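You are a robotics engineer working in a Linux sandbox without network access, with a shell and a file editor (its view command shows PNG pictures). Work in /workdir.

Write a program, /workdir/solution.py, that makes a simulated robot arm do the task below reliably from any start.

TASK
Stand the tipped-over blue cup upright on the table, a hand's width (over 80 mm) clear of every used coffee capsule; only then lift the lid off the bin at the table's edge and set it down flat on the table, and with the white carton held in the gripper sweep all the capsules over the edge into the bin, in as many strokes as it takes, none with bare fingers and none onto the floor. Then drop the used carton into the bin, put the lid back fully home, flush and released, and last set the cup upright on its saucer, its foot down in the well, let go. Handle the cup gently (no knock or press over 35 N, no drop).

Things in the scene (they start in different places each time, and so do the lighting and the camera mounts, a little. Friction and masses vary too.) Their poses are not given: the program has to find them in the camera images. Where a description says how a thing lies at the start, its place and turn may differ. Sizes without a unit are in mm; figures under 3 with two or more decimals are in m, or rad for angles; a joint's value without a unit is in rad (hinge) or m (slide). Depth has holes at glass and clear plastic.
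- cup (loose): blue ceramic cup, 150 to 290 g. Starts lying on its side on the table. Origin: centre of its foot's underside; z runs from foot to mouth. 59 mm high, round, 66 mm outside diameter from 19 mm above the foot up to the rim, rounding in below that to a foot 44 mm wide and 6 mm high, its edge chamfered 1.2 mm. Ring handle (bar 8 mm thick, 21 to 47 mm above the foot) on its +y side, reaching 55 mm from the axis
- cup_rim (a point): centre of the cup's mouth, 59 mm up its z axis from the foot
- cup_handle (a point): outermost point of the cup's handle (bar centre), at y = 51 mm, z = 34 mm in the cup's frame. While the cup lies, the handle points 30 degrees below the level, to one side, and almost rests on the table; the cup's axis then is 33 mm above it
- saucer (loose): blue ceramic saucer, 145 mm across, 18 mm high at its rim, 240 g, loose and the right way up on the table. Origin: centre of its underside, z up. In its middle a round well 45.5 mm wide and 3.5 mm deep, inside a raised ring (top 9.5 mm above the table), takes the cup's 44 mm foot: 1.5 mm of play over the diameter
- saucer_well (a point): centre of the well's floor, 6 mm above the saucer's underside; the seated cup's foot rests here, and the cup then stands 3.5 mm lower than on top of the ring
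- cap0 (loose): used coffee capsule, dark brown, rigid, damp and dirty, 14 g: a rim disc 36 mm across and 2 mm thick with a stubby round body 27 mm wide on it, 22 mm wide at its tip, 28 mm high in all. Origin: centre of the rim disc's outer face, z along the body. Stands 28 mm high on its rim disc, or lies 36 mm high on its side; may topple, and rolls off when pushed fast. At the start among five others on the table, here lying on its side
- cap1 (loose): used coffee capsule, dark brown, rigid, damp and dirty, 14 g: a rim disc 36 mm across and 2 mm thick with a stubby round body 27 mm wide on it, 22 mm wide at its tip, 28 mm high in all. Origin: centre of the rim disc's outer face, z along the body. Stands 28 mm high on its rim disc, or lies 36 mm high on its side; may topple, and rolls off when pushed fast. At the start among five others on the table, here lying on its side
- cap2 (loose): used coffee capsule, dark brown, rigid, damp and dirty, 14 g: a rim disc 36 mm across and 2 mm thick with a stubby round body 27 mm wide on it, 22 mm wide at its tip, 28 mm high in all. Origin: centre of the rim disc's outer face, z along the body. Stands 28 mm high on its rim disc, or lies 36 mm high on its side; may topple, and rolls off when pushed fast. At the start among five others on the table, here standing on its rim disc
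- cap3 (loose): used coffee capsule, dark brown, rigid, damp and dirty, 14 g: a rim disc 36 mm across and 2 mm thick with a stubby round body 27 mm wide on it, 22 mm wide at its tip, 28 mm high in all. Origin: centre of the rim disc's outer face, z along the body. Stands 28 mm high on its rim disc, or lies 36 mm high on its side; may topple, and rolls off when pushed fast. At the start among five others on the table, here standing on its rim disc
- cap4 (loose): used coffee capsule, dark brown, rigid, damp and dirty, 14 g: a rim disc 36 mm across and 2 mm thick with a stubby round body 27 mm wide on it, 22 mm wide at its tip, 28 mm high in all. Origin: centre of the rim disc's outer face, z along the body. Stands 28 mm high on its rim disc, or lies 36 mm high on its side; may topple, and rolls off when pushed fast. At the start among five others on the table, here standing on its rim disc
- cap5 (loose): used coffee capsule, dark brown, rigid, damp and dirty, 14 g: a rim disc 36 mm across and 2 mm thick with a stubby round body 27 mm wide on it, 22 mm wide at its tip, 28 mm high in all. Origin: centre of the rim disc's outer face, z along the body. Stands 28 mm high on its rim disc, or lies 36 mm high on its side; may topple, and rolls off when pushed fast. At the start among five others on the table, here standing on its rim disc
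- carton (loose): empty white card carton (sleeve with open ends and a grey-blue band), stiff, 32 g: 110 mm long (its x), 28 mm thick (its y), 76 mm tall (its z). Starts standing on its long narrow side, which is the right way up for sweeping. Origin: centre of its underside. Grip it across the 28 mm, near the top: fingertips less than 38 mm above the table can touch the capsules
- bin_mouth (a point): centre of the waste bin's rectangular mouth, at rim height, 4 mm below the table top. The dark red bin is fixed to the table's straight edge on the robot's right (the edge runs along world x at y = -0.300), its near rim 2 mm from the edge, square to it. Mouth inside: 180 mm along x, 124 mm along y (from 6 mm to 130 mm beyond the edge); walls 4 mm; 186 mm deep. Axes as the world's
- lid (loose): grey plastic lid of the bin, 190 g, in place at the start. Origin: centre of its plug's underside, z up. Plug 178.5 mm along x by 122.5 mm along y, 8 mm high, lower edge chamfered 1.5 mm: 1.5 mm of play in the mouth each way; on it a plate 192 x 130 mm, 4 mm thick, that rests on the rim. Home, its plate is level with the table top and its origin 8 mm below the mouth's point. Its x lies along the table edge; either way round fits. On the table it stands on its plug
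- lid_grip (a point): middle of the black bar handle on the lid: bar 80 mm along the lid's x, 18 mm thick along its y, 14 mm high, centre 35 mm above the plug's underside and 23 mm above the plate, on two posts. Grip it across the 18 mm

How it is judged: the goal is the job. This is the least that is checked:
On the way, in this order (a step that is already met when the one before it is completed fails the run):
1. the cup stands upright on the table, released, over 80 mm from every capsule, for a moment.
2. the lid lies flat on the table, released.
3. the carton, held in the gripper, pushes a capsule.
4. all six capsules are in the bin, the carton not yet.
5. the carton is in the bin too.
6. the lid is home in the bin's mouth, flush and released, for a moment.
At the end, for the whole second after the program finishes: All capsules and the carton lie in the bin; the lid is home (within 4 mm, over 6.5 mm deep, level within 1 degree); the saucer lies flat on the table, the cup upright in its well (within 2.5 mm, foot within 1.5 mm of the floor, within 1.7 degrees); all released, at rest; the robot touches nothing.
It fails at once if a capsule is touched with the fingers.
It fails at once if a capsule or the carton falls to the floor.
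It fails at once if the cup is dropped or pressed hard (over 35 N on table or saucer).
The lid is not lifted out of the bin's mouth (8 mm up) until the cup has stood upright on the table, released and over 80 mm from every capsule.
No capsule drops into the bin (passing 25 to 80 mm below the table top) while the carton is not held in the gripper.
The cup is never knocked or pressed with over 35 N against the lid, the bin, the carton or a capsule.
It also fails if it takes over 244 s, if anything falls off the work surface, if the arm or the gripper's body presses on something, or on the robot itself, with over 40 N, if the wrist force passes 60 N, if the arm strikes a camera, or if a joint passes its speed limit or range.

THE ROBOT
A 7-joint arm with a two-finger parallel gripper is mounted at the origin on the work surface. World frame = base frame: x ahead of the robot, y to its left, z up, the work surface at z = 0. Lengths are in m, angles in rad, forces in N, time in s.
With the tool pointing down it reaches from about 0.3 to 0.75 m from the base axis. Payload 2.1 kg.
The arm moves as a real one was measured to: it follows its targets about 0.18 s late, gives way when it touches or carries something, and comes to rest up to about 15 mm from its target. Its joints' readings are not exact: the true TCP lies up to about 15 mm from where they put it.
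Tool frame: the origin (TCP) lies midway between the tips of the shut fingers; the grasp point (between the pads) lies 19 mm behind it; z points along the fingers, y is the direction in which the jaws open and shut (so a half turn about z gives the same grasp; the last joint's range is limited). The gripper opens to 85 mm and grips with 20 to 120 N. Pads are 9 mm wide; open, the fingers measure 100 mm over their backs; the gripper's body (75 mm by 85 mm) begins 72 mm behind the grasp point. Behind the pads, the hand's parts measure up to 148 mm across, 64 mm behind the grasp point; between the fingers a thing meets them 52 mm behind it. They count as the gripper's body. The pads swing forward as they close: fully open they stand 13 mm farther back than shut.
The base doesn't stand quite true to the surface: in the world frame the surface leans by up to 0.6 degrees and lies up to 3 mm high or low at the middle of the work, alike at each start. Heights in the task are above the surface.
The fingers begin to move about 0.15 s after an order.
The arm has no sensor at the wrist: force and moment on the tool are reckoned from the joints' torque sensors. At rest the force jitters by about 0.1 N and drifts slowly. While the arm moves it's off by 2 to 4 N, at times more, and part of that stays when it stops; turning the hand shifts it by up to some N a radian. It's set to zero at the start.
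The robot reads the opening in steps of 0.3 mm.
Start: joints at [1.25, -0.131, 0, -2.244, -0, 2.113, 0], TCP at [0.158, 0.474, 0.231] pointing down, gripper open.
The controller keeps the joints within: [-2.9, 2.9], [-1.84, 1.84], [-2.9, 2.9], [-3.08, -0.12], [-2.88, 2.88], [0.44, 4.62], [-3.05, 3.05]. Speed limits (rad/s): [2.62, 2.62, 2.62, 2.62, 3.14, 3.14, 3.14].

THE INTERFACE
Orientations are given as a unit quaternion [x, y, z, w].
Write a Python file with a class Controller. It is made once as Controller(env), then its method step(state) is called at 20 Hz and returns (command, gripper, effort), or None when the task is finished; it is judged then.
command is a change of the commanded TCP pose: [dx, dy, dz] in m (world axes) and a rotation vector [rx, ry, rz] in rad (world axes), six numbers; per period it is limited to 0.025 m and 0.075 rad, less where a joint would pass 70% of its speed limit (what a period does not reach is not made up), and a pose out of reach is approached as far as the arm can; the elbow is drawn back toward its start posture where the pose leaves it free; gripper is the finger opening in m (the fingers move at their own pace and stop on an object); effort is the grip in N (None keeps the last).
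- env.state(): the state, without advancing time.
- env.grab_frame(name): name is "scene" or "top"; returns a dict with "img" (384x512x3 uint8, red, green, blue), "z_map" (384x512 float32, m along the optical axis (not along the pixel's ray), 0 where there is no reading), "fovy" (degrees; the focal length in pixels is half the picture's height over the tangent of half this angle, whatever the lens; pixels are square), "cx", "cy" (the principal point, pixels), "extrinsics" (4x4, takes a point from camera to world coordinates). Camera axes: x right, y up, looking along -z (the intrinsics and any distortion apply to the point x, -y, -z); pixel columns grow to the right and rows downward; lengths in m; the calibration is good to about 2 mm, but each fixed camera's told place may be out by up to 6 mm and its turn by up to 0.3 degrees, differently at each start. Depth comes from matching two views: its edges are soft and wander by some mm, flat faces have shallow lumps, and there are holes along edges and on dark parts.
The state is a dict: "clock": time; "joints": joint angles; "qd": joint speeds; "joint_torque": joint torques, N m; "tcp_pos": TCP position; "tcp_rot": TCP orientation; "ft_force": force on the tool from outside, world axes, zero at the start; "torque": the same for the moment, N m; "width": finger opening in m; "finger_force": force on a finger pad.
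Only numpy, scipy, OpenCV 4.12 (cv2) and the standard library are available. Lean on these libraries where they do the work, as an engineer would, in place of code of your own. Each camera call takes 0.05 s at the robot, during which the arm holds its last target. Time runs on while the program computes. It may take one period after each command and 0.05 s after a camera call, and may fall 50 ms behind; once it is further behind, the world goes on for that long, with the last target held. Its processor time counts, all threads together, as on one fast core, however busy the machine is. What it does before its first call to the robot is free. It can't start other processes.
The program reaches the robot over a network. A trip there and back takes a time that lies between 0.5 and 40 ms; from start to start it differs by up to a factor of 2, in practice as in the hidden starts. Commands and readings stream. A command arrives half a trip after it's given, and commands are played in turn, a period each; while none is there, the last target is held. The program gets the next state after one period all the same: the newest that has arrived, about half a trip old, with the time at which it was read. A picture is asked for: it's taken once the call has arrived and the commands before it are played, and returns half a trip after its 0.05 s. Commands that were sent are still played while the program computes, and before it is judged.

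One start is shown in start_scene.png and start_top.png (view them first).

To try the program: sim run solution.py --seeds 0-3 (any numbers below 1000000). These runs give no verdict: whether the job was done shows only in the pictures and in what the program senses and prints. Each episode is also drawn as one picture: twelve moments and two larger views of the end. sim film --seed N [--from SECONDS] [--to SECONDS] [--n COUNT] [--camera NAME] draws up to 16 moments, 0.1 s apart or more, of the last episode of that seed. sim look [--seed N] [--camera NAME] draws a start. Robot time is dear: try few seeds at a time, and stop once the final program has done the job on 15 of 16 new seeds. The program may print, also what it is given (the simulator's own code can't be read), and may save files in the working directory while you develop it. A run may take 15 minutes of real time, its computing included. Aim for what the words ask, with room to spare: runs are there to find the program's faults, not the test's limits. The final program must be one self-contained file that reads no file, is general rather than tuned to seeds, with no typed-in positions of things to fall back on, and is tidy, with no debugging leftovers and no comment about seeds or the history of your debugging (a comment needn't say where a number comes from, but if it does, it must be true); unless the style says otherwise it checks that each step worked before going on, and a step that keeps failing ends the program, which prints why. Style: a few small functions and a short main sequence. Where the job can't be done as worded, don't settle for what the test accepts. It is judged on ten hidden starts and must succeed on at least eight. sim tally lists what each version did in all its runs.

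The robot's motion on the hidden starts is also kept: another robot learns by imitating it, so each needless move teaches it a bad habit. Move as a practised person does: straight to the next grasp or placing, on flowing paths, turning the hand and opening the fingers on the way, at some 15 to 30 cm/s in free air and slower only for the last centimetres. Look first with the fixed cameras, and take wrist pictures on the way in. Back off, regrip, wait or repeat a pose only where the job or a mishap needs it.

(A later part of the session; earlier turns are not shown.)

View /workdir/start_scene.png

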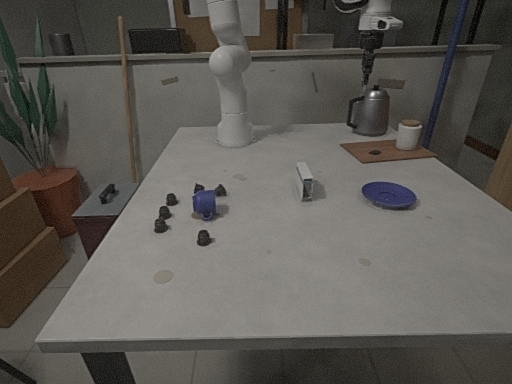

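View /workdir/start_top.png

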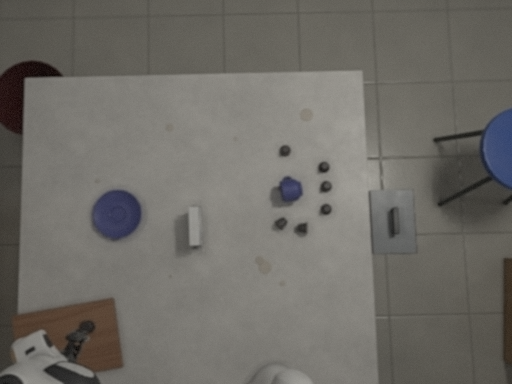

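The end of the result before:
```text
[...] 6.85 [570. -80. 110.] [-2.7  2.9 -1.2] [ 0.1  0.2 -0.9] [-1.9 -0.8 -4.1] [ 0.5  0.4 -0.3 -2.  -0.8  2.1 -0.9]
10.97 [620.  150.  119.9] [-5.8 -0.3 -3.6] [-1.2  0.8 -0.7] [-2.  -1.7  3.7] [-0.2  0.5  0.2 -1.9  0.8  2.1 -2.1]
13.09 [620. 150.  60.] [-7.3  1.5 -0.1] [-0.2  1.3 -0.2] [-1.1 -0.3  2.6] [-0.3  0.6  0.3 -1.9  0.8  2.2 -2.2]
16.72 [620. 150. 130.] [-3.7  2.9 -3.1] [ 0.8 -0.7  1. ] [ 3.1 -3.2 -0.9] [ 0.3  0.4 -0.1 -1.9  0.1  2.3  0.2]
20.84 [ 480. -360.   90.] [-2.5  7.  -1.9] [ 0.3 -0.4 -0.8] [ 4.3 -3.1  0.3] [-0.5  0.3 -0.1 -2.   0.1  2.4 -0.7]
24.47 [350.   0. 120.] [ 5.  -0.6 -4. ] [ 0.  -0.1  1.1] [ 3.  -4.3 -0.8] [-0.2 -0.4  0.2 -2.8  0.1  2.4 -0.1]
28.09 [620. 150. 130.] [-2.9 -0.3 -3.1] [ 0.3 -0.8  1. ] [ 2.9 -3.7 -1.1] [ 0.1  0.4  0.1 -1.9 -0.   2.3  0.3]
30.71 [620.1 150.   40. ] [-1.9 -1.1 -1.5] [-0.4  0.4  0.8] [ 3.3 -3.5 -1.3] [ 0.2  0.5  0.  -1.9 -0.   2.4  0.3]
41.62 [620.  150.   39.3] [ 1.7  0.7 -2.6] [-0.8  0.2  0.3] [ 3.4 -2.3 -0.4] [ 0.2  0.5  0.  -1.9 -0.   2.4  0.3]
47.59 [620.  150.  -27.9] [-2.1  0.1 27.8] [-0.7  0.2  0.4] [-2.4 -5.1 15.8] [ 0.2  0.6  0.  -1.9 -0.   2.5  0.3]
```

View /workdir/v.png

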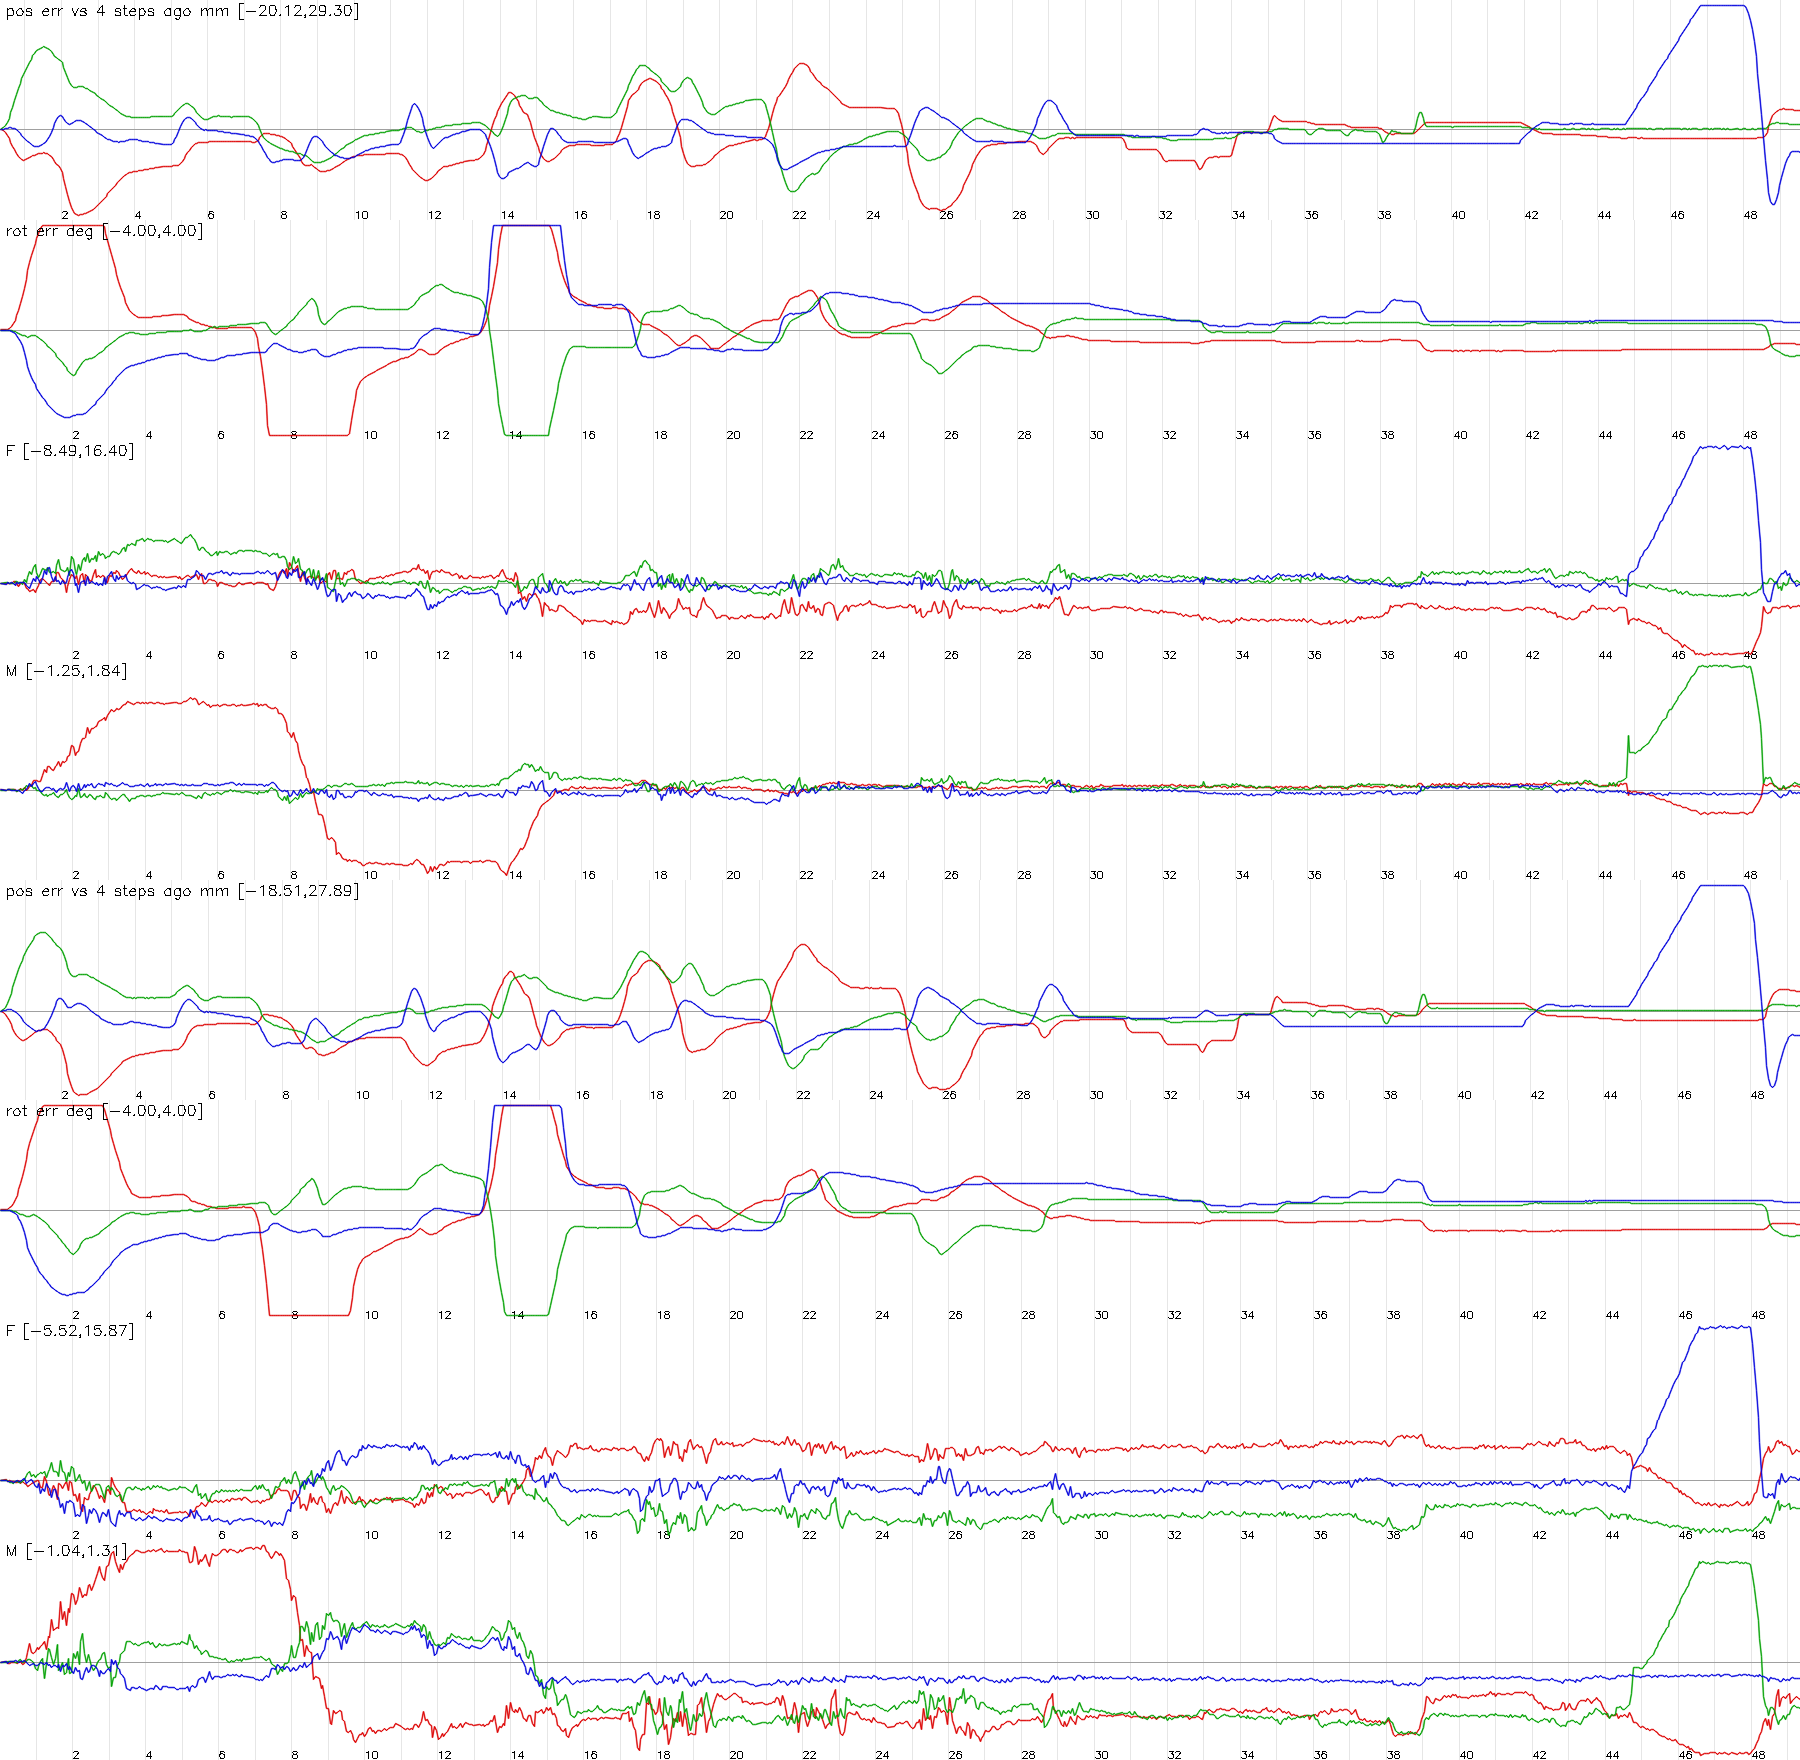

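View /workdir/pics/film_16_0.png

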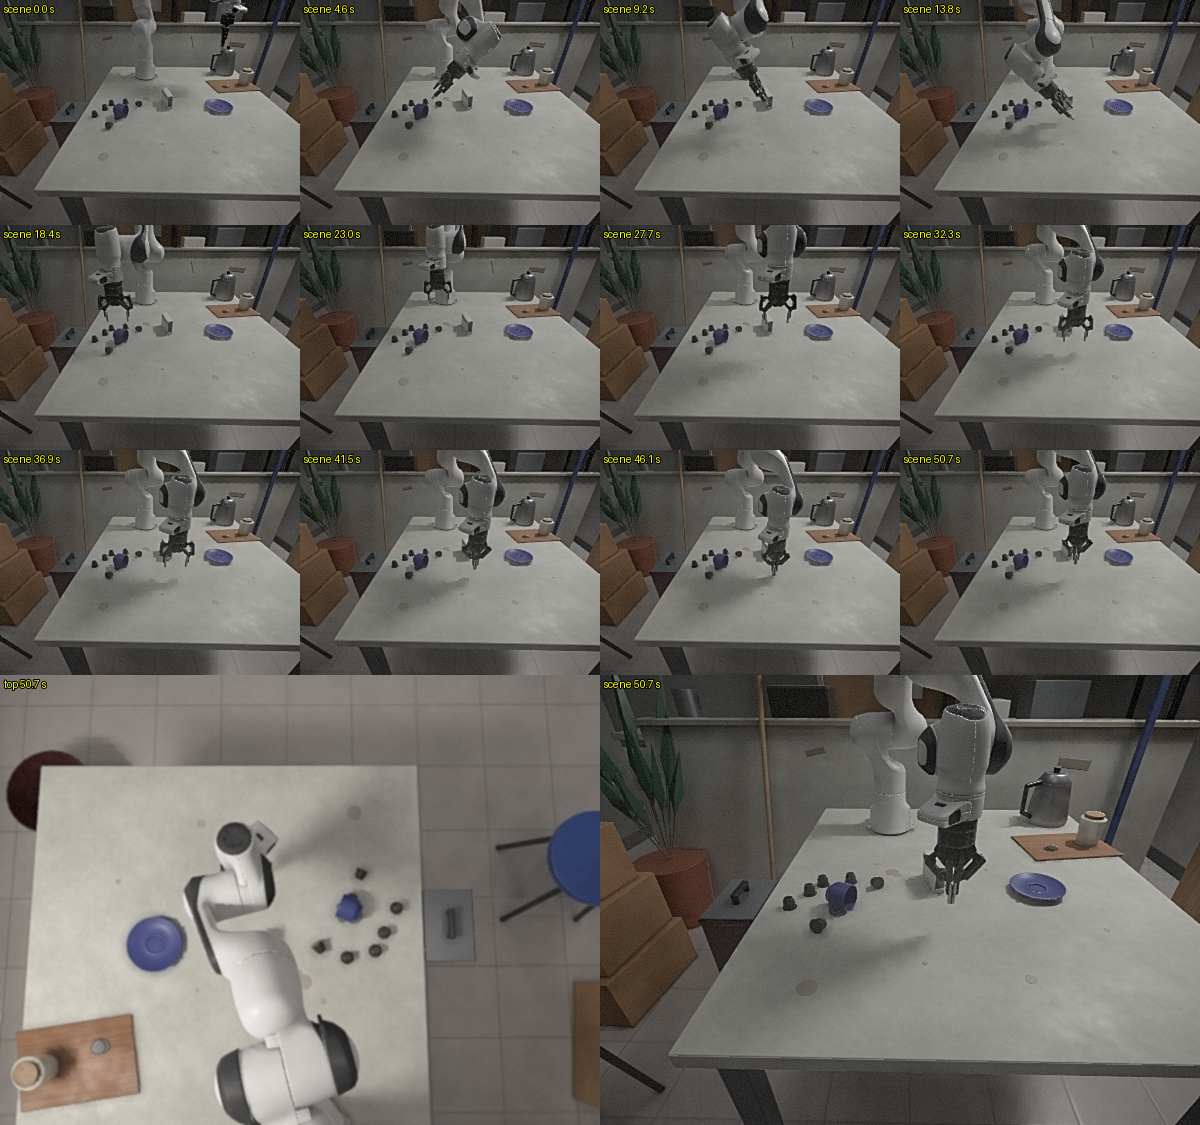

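```bash
cd /workdir; cat > an2.py <<'E'
import pickle,numpy as np,glob,cv2
from scipy.spatial.transform import Rotation as R
np.set_printoptions(precision=2,suppress=True,linewidth=200)
def proj(f,P):
    E=f['extrinsics'];Q=(np.atleast_2d(P)-E[:3,3])@E[:3,:3];fo=192/np.tan(np.radians(f['fovy'])/2)
    return np.c_[f['cx']+fo*Q[:,0]/-Q[:,2],f['cy']-fo*Q[:,1]/-Q[:,2]]
rows=[]
for fn in sorted(glob.glob('data/e1_*')):
    log,pics=pickle.load(open(fn,'rb'))
    qd=np.array([l[0]['qd'] for l in log]);print(abs(qd).max(0),[log[i][0]['clock'] for i in abs(qd).argmax(0)])
    print([ (round(l[0]['clock'],2),l[0]['width']) for l in log if 0.001<l[0]['width']<.084])
    for cam in ('scene','top'):
        row=[]
        for i in (1,2,4,6,9,11):
            p=pics[i];f=p[cam];st=p['state'];r=R.from_quat(st['tcp_rot'])
            c=proj(f,st['tcp_pos']+r.apply([0,0,-.03]))[0].astype(int);S=4;H=40
            im=cv2.resize(f['img'][c[1]-H:c[1]+H,c[0]-H:c[0]+H,::-1],None,fx=S,fy=S,interpolation=cv2.INTER_CUBIC)
            im=cv2.convertScaleAbs(im,alpha=1.5)
            for q in proj(f,st['tcp_pos']+r.apply([[0,.046,-.013],[0,-.046,-.013],[0,0,0]])):
                cv2.circle(im,tuple(((q-c+H+.5)*S).astype(int)),2,(0,0,255),-1)
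            row.append(im)
        rows.append(np.hstack(row))
cv2.imwrite('v.png',np.vstack(rows))
E
python3 an2.py
```

View /workdir/v.png

```text
[0.68 0.61 0.51 0.74 1.18 0.53 2.2 ] [14.6333, 25.925, 14.6333, 26.125, 8.525, 15.0833, 14.6333]
[(39.98, 0.081554), (40.03, 0.07414), (40.08, 0.06672600000000001), (40.13, 0.058975), (40.18, 0.051561), (40.23, 0.044147), (40.28, 0.036733), (40.33, 0.028982), (40.38, 0.021568), (40.43, 0.014154), (40.48, 0.00674)]
[0.67 0.61 0.51 0.75 1.18 0.53 2.2 ] [14.5917, 25.8167, 14.5917, 26.0667, 8.5, 15.0417, 14.5917]
[(39.91, 0.080206), (39.96, 0.072792), (40.01, 0.065378), (40.06, 0.057964), (40.11, 0.050213), (40.16, 0.042799000000000004), (40.21, 0.035385), (40.26, 0.027971), (40.31, 0.020220000000000002), (40.36, 0.012806), (40.41, 0.005392)]
```

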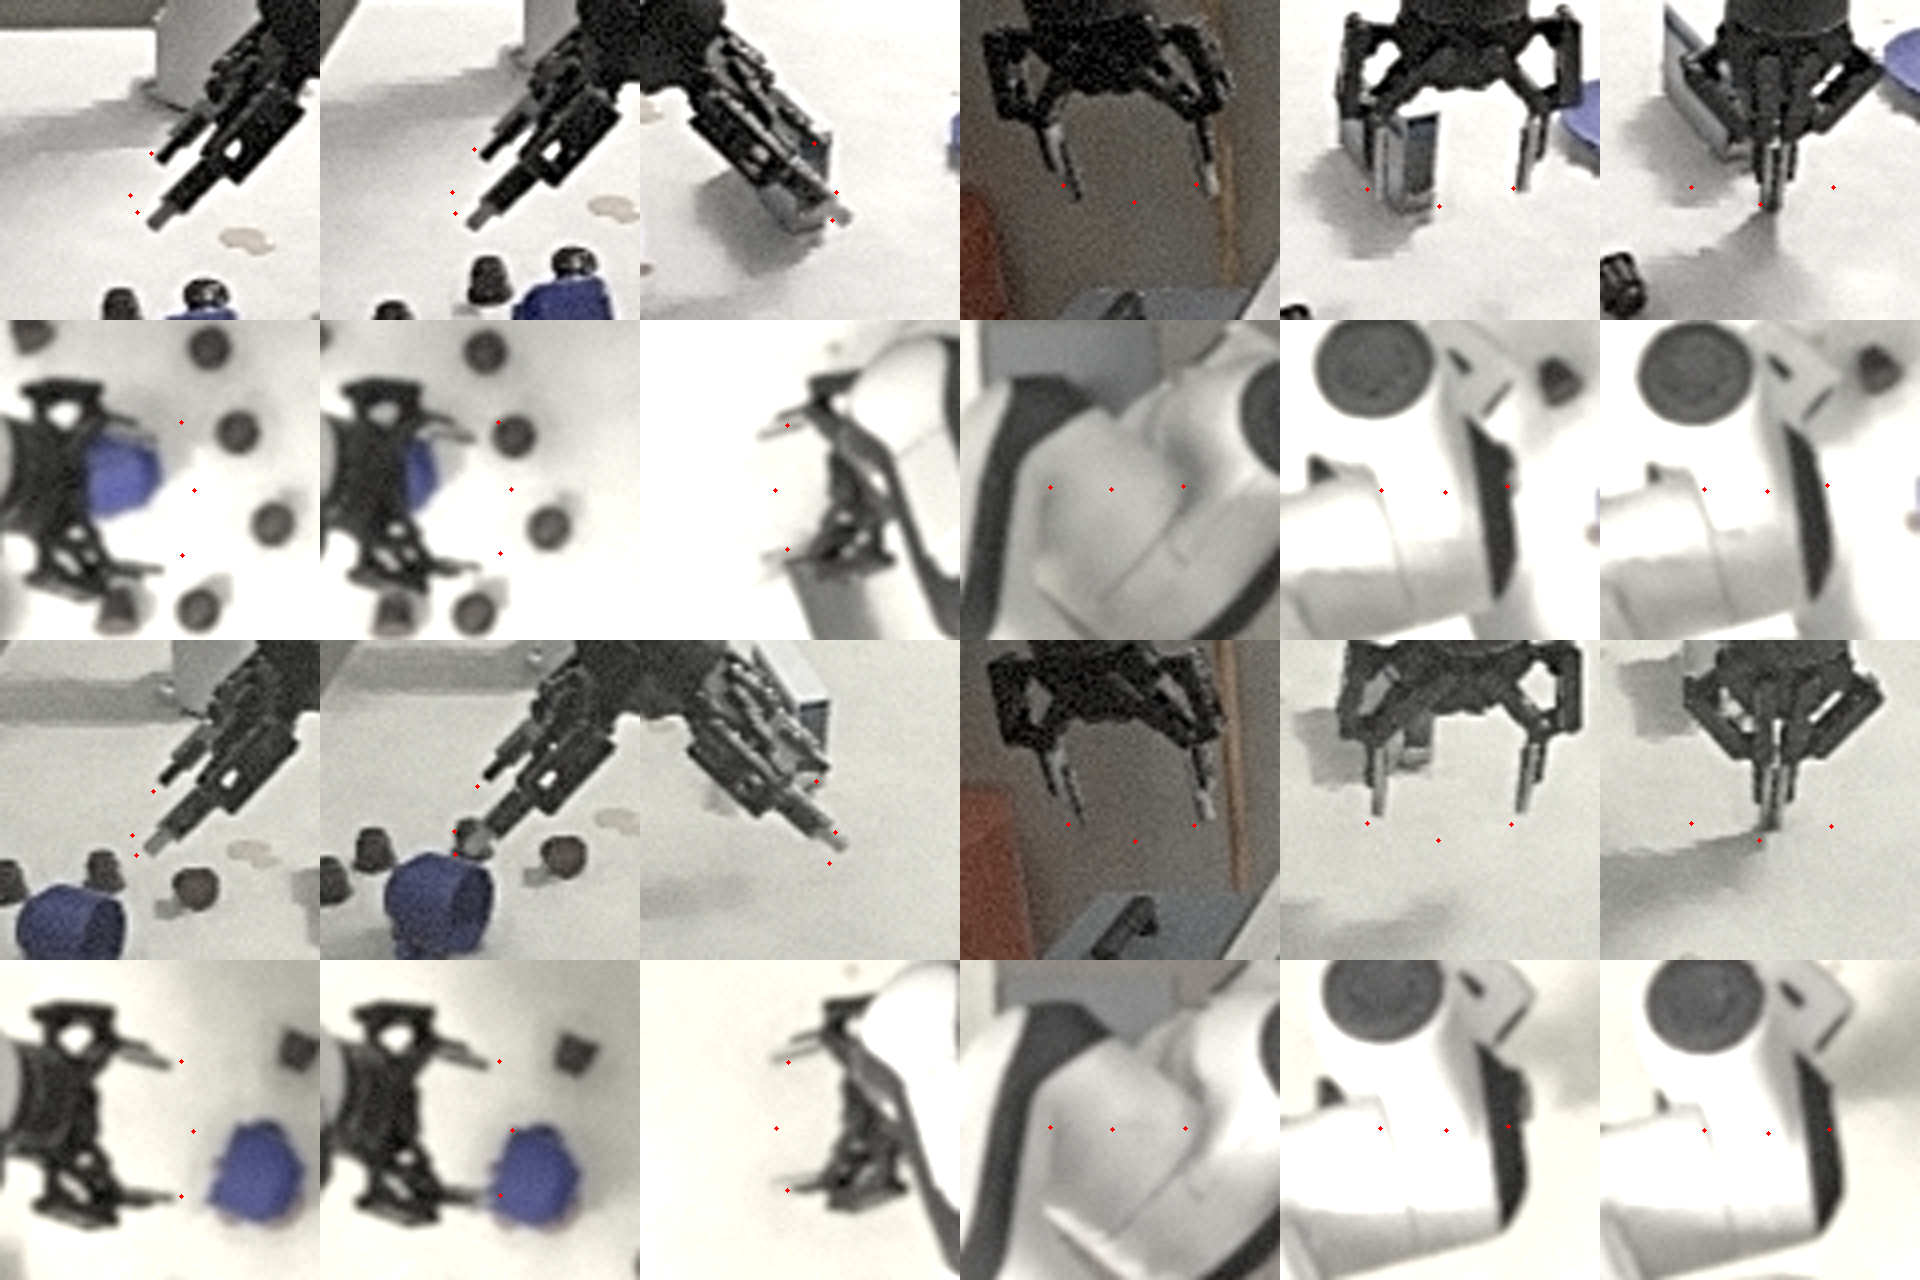

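```bash
cd /workdir; cat > per.py <<'E'
import cv2
import numpy as np
from scipy.spatial.transform import Rotation as Rot

EDGE_Y = -0.300
UP = np.array([0.0, 0.0, 1.0])

def ring(radius, z, n=32):
    a = np.linspace(0, 2 * np.pi, n, endpoint=False)
    return np.c_[radius * np.cos(a), radius * np.sin(a), np.full(n, z)]

def lathe(*profile):
    return np.vstack([ring(r, z) for r, z in profile]) / 1000

def slab(half_x, *outline):
    return np.array([(x, y, z) for x in (-half_x, half_x) for y, z in outline]) / 1000

SAUCER = [lathe((72.5, 18), (72.5, 15), (40, 0))]
CUP = [lathe((21, 0), (22, 6)), lathe((22, 6), (29, 11), (33, 19), (33, 59)),
       slab(4, (30, 19), (46, 19), (55, 28), (55, 40), (46, 49), (30, 49))]

class Camera:
    def __init__(self, env, name):
        self.env, self.name, self.fix = env, name, np.eye(4)
    def look(self, count=1):
        frames = [self.env.grab_frame(self.name) for _ in range(count)]
        f = frames[0]
        self.img = np.mean([g["img"] for g in frames], 0, dtype=np.float32)
        z = np.array([g["z_map"] for g in frames])
        self.depth = z.sum(0) / np.maximum((z > 0).sum(0), 1)
        self.focal = z.shape[1] / 2 / np.tan(np.radians(f["fovy"]) / 2)
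        self.centre = np.array([f["cx"], f["cy"]])
        self.told = f["extrinsics"]
    @property
    def pose(self): return self.fix @ self.told
    def project(self, p):
        q = (p - self.pose[:3, 3]) @ self.pose[:3, :3]
        return self.centre + self.focal * q[..., :2] / q[..., 2:] * [-1, 1]
    def ray(self, uv):
        d = (uv - self.centre) / self.focal * [1, -1]
        return d @ self.pose[:3, :2].T - self.pose[:3, 2]
    def at_height(self, uv, z):
        d = self.ray(uv)
        return self.pose[:3, 3] + d * (z - self.pose[2, 3]) / d[..., 2:]
    def cloud(self):
        v, u = np.indices(self.depth.shape)
        return self.pose[:3, 3] + self.ray(np.dstack([u, v])) * self.depth[..., None]
    def level(self):
        p = self.cloud()[::2, ::2].reshape(-1, 3)
        p = p[(abs(p[:, 2]) < 0.03) & (p[:, 1] > EDGE_Y + 0.02) & (np.hypot(p[:, 0], p[:, 1]) < 0.9) & (p[:, 0] > 0.2)]
        for _ in range(4):
            mid = p.mean(0)
            n = np.linalg.eigh(np.cov(p.T))[1][:, 0]
            off = (p - mid) @ n
            p = p[abs(off) < 2.2 * off.std()]
        turn = Rot.align_vectors([UP], [n * np.sign(n[2])])[0].as_matrix()
        self.fix[:3, :3], self.fix[:3, 3] = turn, mid * [1, 1, 0] - turn @ mid
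        table = abs(self.cloud()[..., 2]) < 0.004
        self.white = np.median(self.img[table], 0)
    def blue(self):
        c = self.img / self.white
        b = c[..., 2] - (c[..., 0] + c[..., 1]) / 2
        near = cv2.dilate(cv2.blur(b, (3, 3)), np.ones((5, 5)))
        return np.clip((b / np.maximum(near, 0.1) - 0.2) / 0.6, 0, 1).astype(np.float32)
    def grey(self):
        return (self.img / self.white).mean(2).astype(np.float32)

def match(cam, cue, parts, reach, seen=None):
    outlines = [cam.project(p) for p in parts]
    lo = np.floor(np.vstack(outlines).min(0)).astype(int) - 4
    w, h = np.ceil(np.vstack(outlines).max(0)).astype(int) + 5 - lo
    big = np.zeros((4 * h, 4 * w), np.uint8)
    for uv in outlines:
        cv2.fillConvexPoly(big, cv2.convexHull(np.rint((uv - lo) * 64 + 24).astype(np.int32)), 255, shift=4)
    shape = cv2.resize(big, (w, h), interpolation=cv2.INTER_AREA).astype(np.float32) / 255
    box = (w + 2 * reach, h + 2 * reach), (lo[0] + (w - 1) / 2, lo[1] + (h - 1) / 2)
    gain = (2 * cue - 1) * (1 if seen is None else seen)
    gain = cv2.getRectSubPix(gain.astype(np.float32), *box)
    score = cv2.matchTemplate(gain, shape, cv2.TM_CCORR)
    j, i = np.add(np.unravel_index(score[1:-1, 1:-1].argmax(), (2 * reach - 1,) * 2), 1)
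    peak = lambda a, b, c: np.clip((a - c) / (2 * min(a - 2 * b + c, -1e-6)), -1, 1)
    shift = np.array([i + peak(*score[j, i - 1:i + 2]), j + peak(*score[j - 1:j + 2, i])]) - reach
    return shift, score[j, i], shape.sum()

def place(parts, pos, rot=Rot.identity()):
    return [rot.apply(p) + pos for p in parts]

def slide(cam, cue, parts, pos, rot=Rot.identity(), seen=None, reach=(6, 2, 2)):
    for r in reach:
        shift, score, area = match(cam, cue, place(parts, pos, rot), r, seen)
        pos = cam.at_height(cam.project(pos) + shift, pos[2])
    return pos, score, area

def lying(yaw, side):
    return Rot.from_euler("zyz", [0 if False else (-side * np.pi / 6 + (0 if side < 0 else np.pi))*1, np.pi / 2, yaw])
E
cat > t1.py <<'E'
from per import *
import pickle,time
np.set_printoptions(precision=1,suppress=True,linewidth=200)
class Env:
    def __init__(s,d): s.d=d;s.i=0
    def grab_frame(s,n): s.i+=1; return s.d[n][s.i%3] if isinstance(s.d[n],list) else s.d[n]
def cams(i):
    e=Env(pickle.load(open(f'data/s{i}.pkl','rb')));c=[Camera(e,n) for n in('top','scene')]
    for k in c:k.look(3);k.level()
    return c
if __name__=='__main__':
  rows=[]
  for i in range(12):
    t0=time.time();top,sc=cams(i);t1=time.time()
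    # table edges in top
    g=top.grey();out=[]
    for a,b in [((.62,-.3),(0,1)),((.25,-.3),(0,1)),((.55,.65),(0,-1)),((.93,0),(-1,0))]:
        s=np.arange(-.06,.06,.0005);P=np.array([[*(np.array(a)+np.array(b)*t+np.array(b)[::-1]*k),0] for k in np.linspace(-.03,.03,15) for t in s])
        uv=top.project(P).astype(np.float32);pr=cv2.remap(g,uv[:,0].reshape(15,-1),uv[:,1].reshape(15,-1),cv2.INTER_LINEAR).mean(0)
        d=np.maximum(np.gradient(pr),0);k=d.argmax();sl=slice(max(k-10,0),k+11);t=(d[sl]*s[sl]).sum()/d[sl].sum();out.append((np.array(a)+np.array(b)*t)@np.abs(b))
    out=np.array(out)*1e3
    print(i,out,'width',round(out[2]-out[0],1),'camz',round(top.pose[2,3]*1e3),'dz',round((top.pose[2,3]-top.told[2,3])*1e3,1),round((sc.pose[2,3]-sc.told[2,3])*1e3,1),round(t1-t0,2))
    if i<4: rows.append(np.hstack([top.blue()[140:280,110:350],sc.blue()[140:280,170:410]]))
  cv2.imwrite('v.png',cv2.resize(np.vstack(rows)*255,None,fx=3,fy=3,interpolation=0))
E
python3 t1.py
```

View /workdir/v.png

```text
0 [-287.7 -287.5  601.5  943.7] width 889.2 camz 1448 dz 5.2 4.3 0.19
1 [-297.9 -296.2  673.3  954.1] width 971.2 camz 1428 dz 5.6 -3.0 0.19
2 [-301.6 -301.8  670.   948. ] width 971.6 camz 1447 dz -2.2 -1.2 0.19
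3 [-297.4 -297.3  611.4  955.4] width 908.8 camz 1450 dz 2.1 3.6 0.19
4 [-301.  -298.8  593.2  945. ] width 894.3 camz 1460 dz 13.3 -0.8 0.17
5 [-300.4 -298.4  666.9  949.8] width 967.3 camz 1447 dz 13.0 1.4 0.18
6 [-299.6 -301.5  707.2  945.4] width 1006.8 camz 1434 dz -2.3 -2.2 0.17
7 [-300.6 -301.7  662.8  949.3] width 963.4 camz 1434 dz 7.5 -0.1 0.18
8 [-302.3 -301.   651.6  948.6] width 953.9 camz 1441 dz 1.6 0.6 0.21
9 [-296.9 -296.4  684.7  957.6] width 981.5 camz 1456 dz 8.1 0.1 0.19
10 [-298.7 -297.   674.6  949. ] width 973.3 camz 1461 dz 7.9 -0.8 0.18
11 [-299.  -299.8  667.2  940. ] width 966.2 camz 1456 dz 2.5 2.5 0.18
[ WARN:0@4.860] global loadsave.cpp:1063 imwrite_ Unsupported depth image for selected encoder is fallbacked to CV_8U.
```

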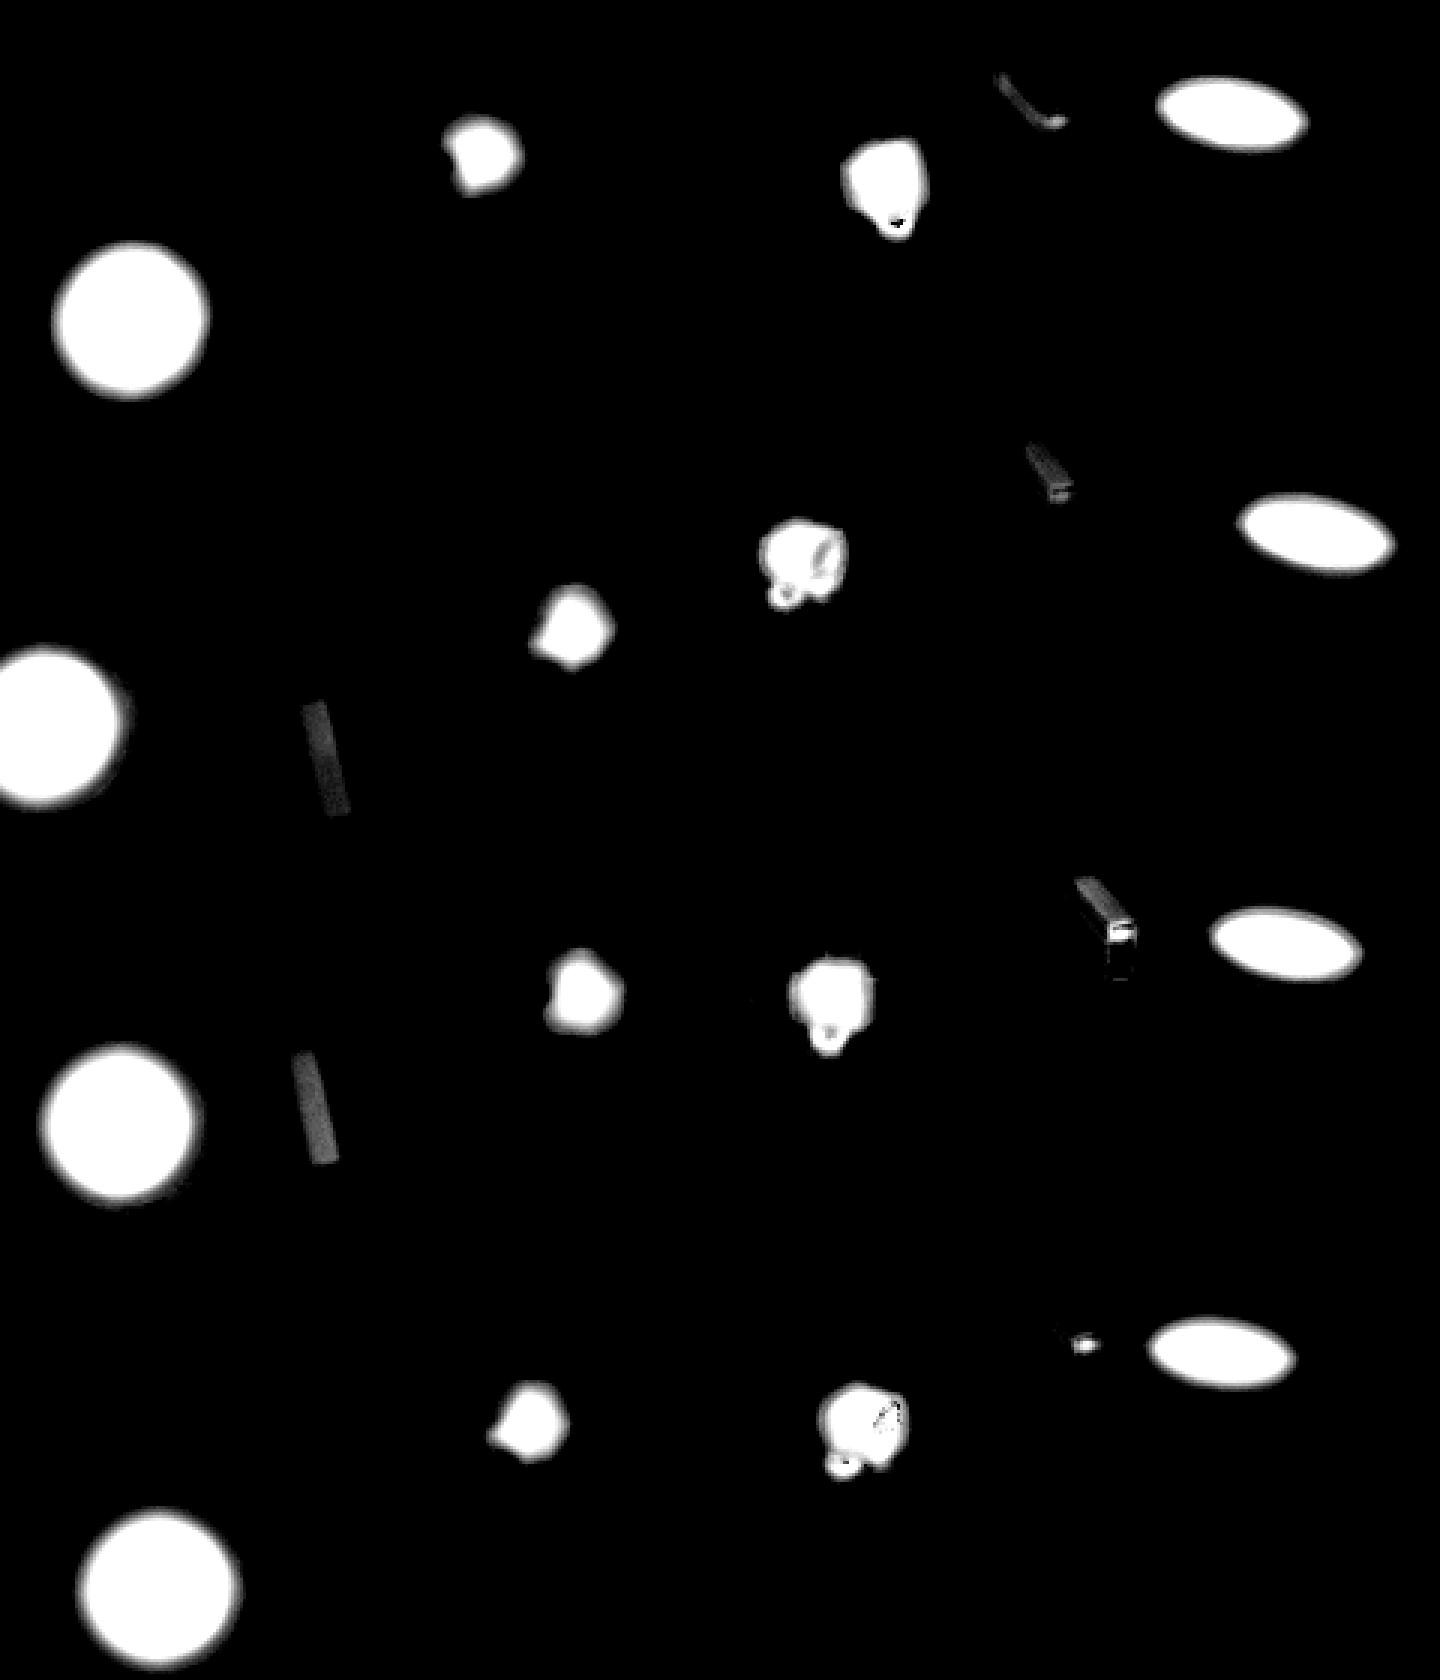

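```bash
cd /workdir; python3 - <<'E'
s=open('per.py').read()
s=s[:s.index('def lying')]
s=s.replace("gain = (2 * cue - 1) * (1 if seen is None else seen)","gain = cue * (1 if seen is None else seen)")
s=s.replace("    def grey(self):","""    def edges(self):
        return cv2.Laplacian(cv2.GaussianBlur(np.sqrt(self.grey()), (0, 0), 0.8), -1)
    def grey(self):""")
s+='''
def lying(yaw, side):
    return Rot.from_euler("zyz", [np.pi / 2 - side * np.pi / 3 + np.pi, np.pi / 2, yaw])
def blobs(mask, least):
    n, lab, stats, _ = cv2.connectedComponentsWithStats(mask.astype(np.uint8))
    return [lab == k for k in range(1, n) if stats[k, 4] >= least]
'''
s=s.replace("np.pi / 2 - side * np.pi / 3 + np.pi","-side * np.pi / 6")
s=s.replace('Rot.from_euler("zyz", [-side * np.pi / 6, np.pi / 2, yaw])','Rot.from_euler("zyz", [-np.pi / 2 - side * np.pi / 3, np.pi / 2, yaw])')
open('per.py','w').write(s)
E
cat > t2.py <<'E'
from t1 import *
print(lying(np.pi/2,1).apply([[0,1,0],[0,0,1]]),lying(np.pi/2,-1).apply([[0,1,0],[0,0,1]]))
def draw(cam,partsl,c,H=28,S=5):
    c=cam.project(c).astype(int)
    im=cv2.resize(cam.img[c[1]-H:c[1]+H,c[0]-H:c[0]+H,::-1],None,fx=S,fy=S,interpolation=cv2.INTER_CUBIC);im=cv2.convertScaleAbs(im,alpha=1.4)
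    for p in partsl: cv2.polylines(im,[cv2.convexHull(np.rint(((cam.project(p)-c+H+.5)*S-.5)*16).astype(np.int32))],True,(0,255,255),1,cv2.LINE_AA,4)
    return im
if __name__=='__main__':
  ims=[]
  CUPC=place(CUP,-.03*UP)
  for i in range(12):
    top,sc=cams(i);P=top.cloud()
    bl=[P[b&(top.depth>0)] for b in blobs((top.blue()>.5)&(P[...,2]>-.05),150)]
    bl.sort(key=len);cup0,sau0=[np.median(b,0) for b in bl[-2:]]
    res=[];row=[]
    for cam in(top,sc):
        b=2*cam.blue()-1;e=cam.edges()
        s1=slide(cam,b,SAUCER,sau0*[1,1,0])[0];s2=slide(cam,e,SAUCER,s1,reach=(2,2))[0]
        c=np.r_[cup0[:2],.033]
        best=max(((slide(cam,b,CUPC,c,lying(y,sd),reach=(6,))[:2]+(y,sd)) for y in np.radians(np.arange(0,360,15)) for sd in(1,-1)),key=lambda r:r[1])
        c1,_,y1,sd=best
        ys=y1+np.radians(np.arange(-20,21,2));rs=[slide(cam,e,CUPC,c1,lying(y,sd),reach=(2,2)) for y in ys];k=np.argmax([r[1] for r in rs]);c2=rs[k][0]
        res.append((s1,s2,c1,c2,np.degrees(y1),np.degrees(ys[k]),sd))
        row+=[draw(cam,place(CUPC,c2,lying(ys[k],sd)),c2),draw(cam,place(SAUCER,s2),s2)]
    a,b=res
    print(i,'sau blue-edge',(a[0]-a[1])[:2]*1e3,(b[0]-b[1])[:2]*1e3,'sc-top sau',(b[1]-a[1])[:2]*1e3,'cup',(b[3]-a[3])[:2]*1e3,'yaw',np.array(a[4:]),np.array(b[4:]),a[1][:2]*1e3,a[3][:2]*1e3)
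    ims.append(np.hstack(row))
  cv2.imwrite('v.png',np.vstack(ims[:6]))
E
python3 t2.py
```

View /workdir/v.png

```text
[[ 0.9 -0.  -0.5]
 [ 0.   1.   0. ]] [[-0.9  0.  -0.5]
 [ 0.   1.   0. ]]
0 sau blue-edge [-1.1  0.6] [-5.1  1.8] sc-top sau [  5.7 -10.6] cup [  9.7 -11.3] yaw [105. 103.   1.] [105.  99.   1.] [441.7 350.4] [593.8   2.1]
1 sau blue-edge [-1.2  2.5] [-6.9  3.4] sc-top sau [-5.9 -1.8] cup [-1.5 -1.2] yaw [60. 68.  1.] [60. 72.  1.] [457.3 411.5] [541.  -99.4]
2 sau blue-edge [2.2 1.9] [-6.5  4.5] sc-top sau [9.5 3.4] cup [7.2 5.9] yaw [90. 86.  1.] [90. 92.  1.] [443.5 365.8] [578.3 -85.6]
3 sau blue-edge [0.4 2. ] [-5.8  2.5] sc-top sau [-5.3  3.2] cup [-4.7  0.7] yaw [60. 60.  1.] [60. 54.  1.] [428.5 302. ] [590.9 -58. ]
4 sau blue-edge [-1.7 -0.8] [-5.1  1.1] sc-top sau [-3.3 -0.3] cup [ 2.2 -0.5] yaw [75. 73.  1.] [75. 77.  1.] [539.5 375.3] [552.1  19.3]
5 sau blue-edge [-1.   2.2] [-6.3  3.2] sc-top sau [-1.  -2.2] cup [ 2.2 -0.9] yaw [75. 79.  1.] [75. 85.  1.] [487.6 379.1] [548.5  36.3]
6 sau blue-edge [-1.9 -0.4] [-6.2  1.1] sc-top sau [6.4 3. ] cup [8.8 3.3] yaw [75. 83.  1.] [90. 88.  1.] [477.  378.9] [599.1  10.4]
7 sau blue-edge [2.4 0.1] [-6.4  3.2] sc-top sau [6.8 2.4] cup [2.9 4.8] yaw [75. 81.  1.] [75. 81.  1.] [429.1 305.5] [569.2 -53.9]
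8 sau blue-edge [-2.1 -2.4] [-6.   0.4] sc-top sau [5.3 0.3] cup [48.4 58.5] yaw [30. 20. -1.] [45. 25. -1.] [470.8 333.3] [ 465.5 -397.5]
9 sau blue-edge [-1.2  2.9] [-9.4  2.1] sc-top sau [-8.8  1. ] cup [  2.3 -21.9] yaw [15. 17. -1.] [60. 48. -1.] [400.2 285.1] [200.5 527.2]
10 sau blue-edge [-1.4  0.7] [-8.1  2.9] sc-top sau [1.8 3.1] cup [3.8 3.4] yaw [90. 90.  1.] [90. 94.  1.] [425.8 375.2] [596.9  -3.7]
11 sau blue-edge [-0.7 -0.4] [-3.9  1.2] sc-top sau [ 4.6 -3.4] cup [ 6.7 -4.5] yaw [60. 56.  1.] [60. 62.  1.] [484.3 383.9] [559.8 -79.9]
```

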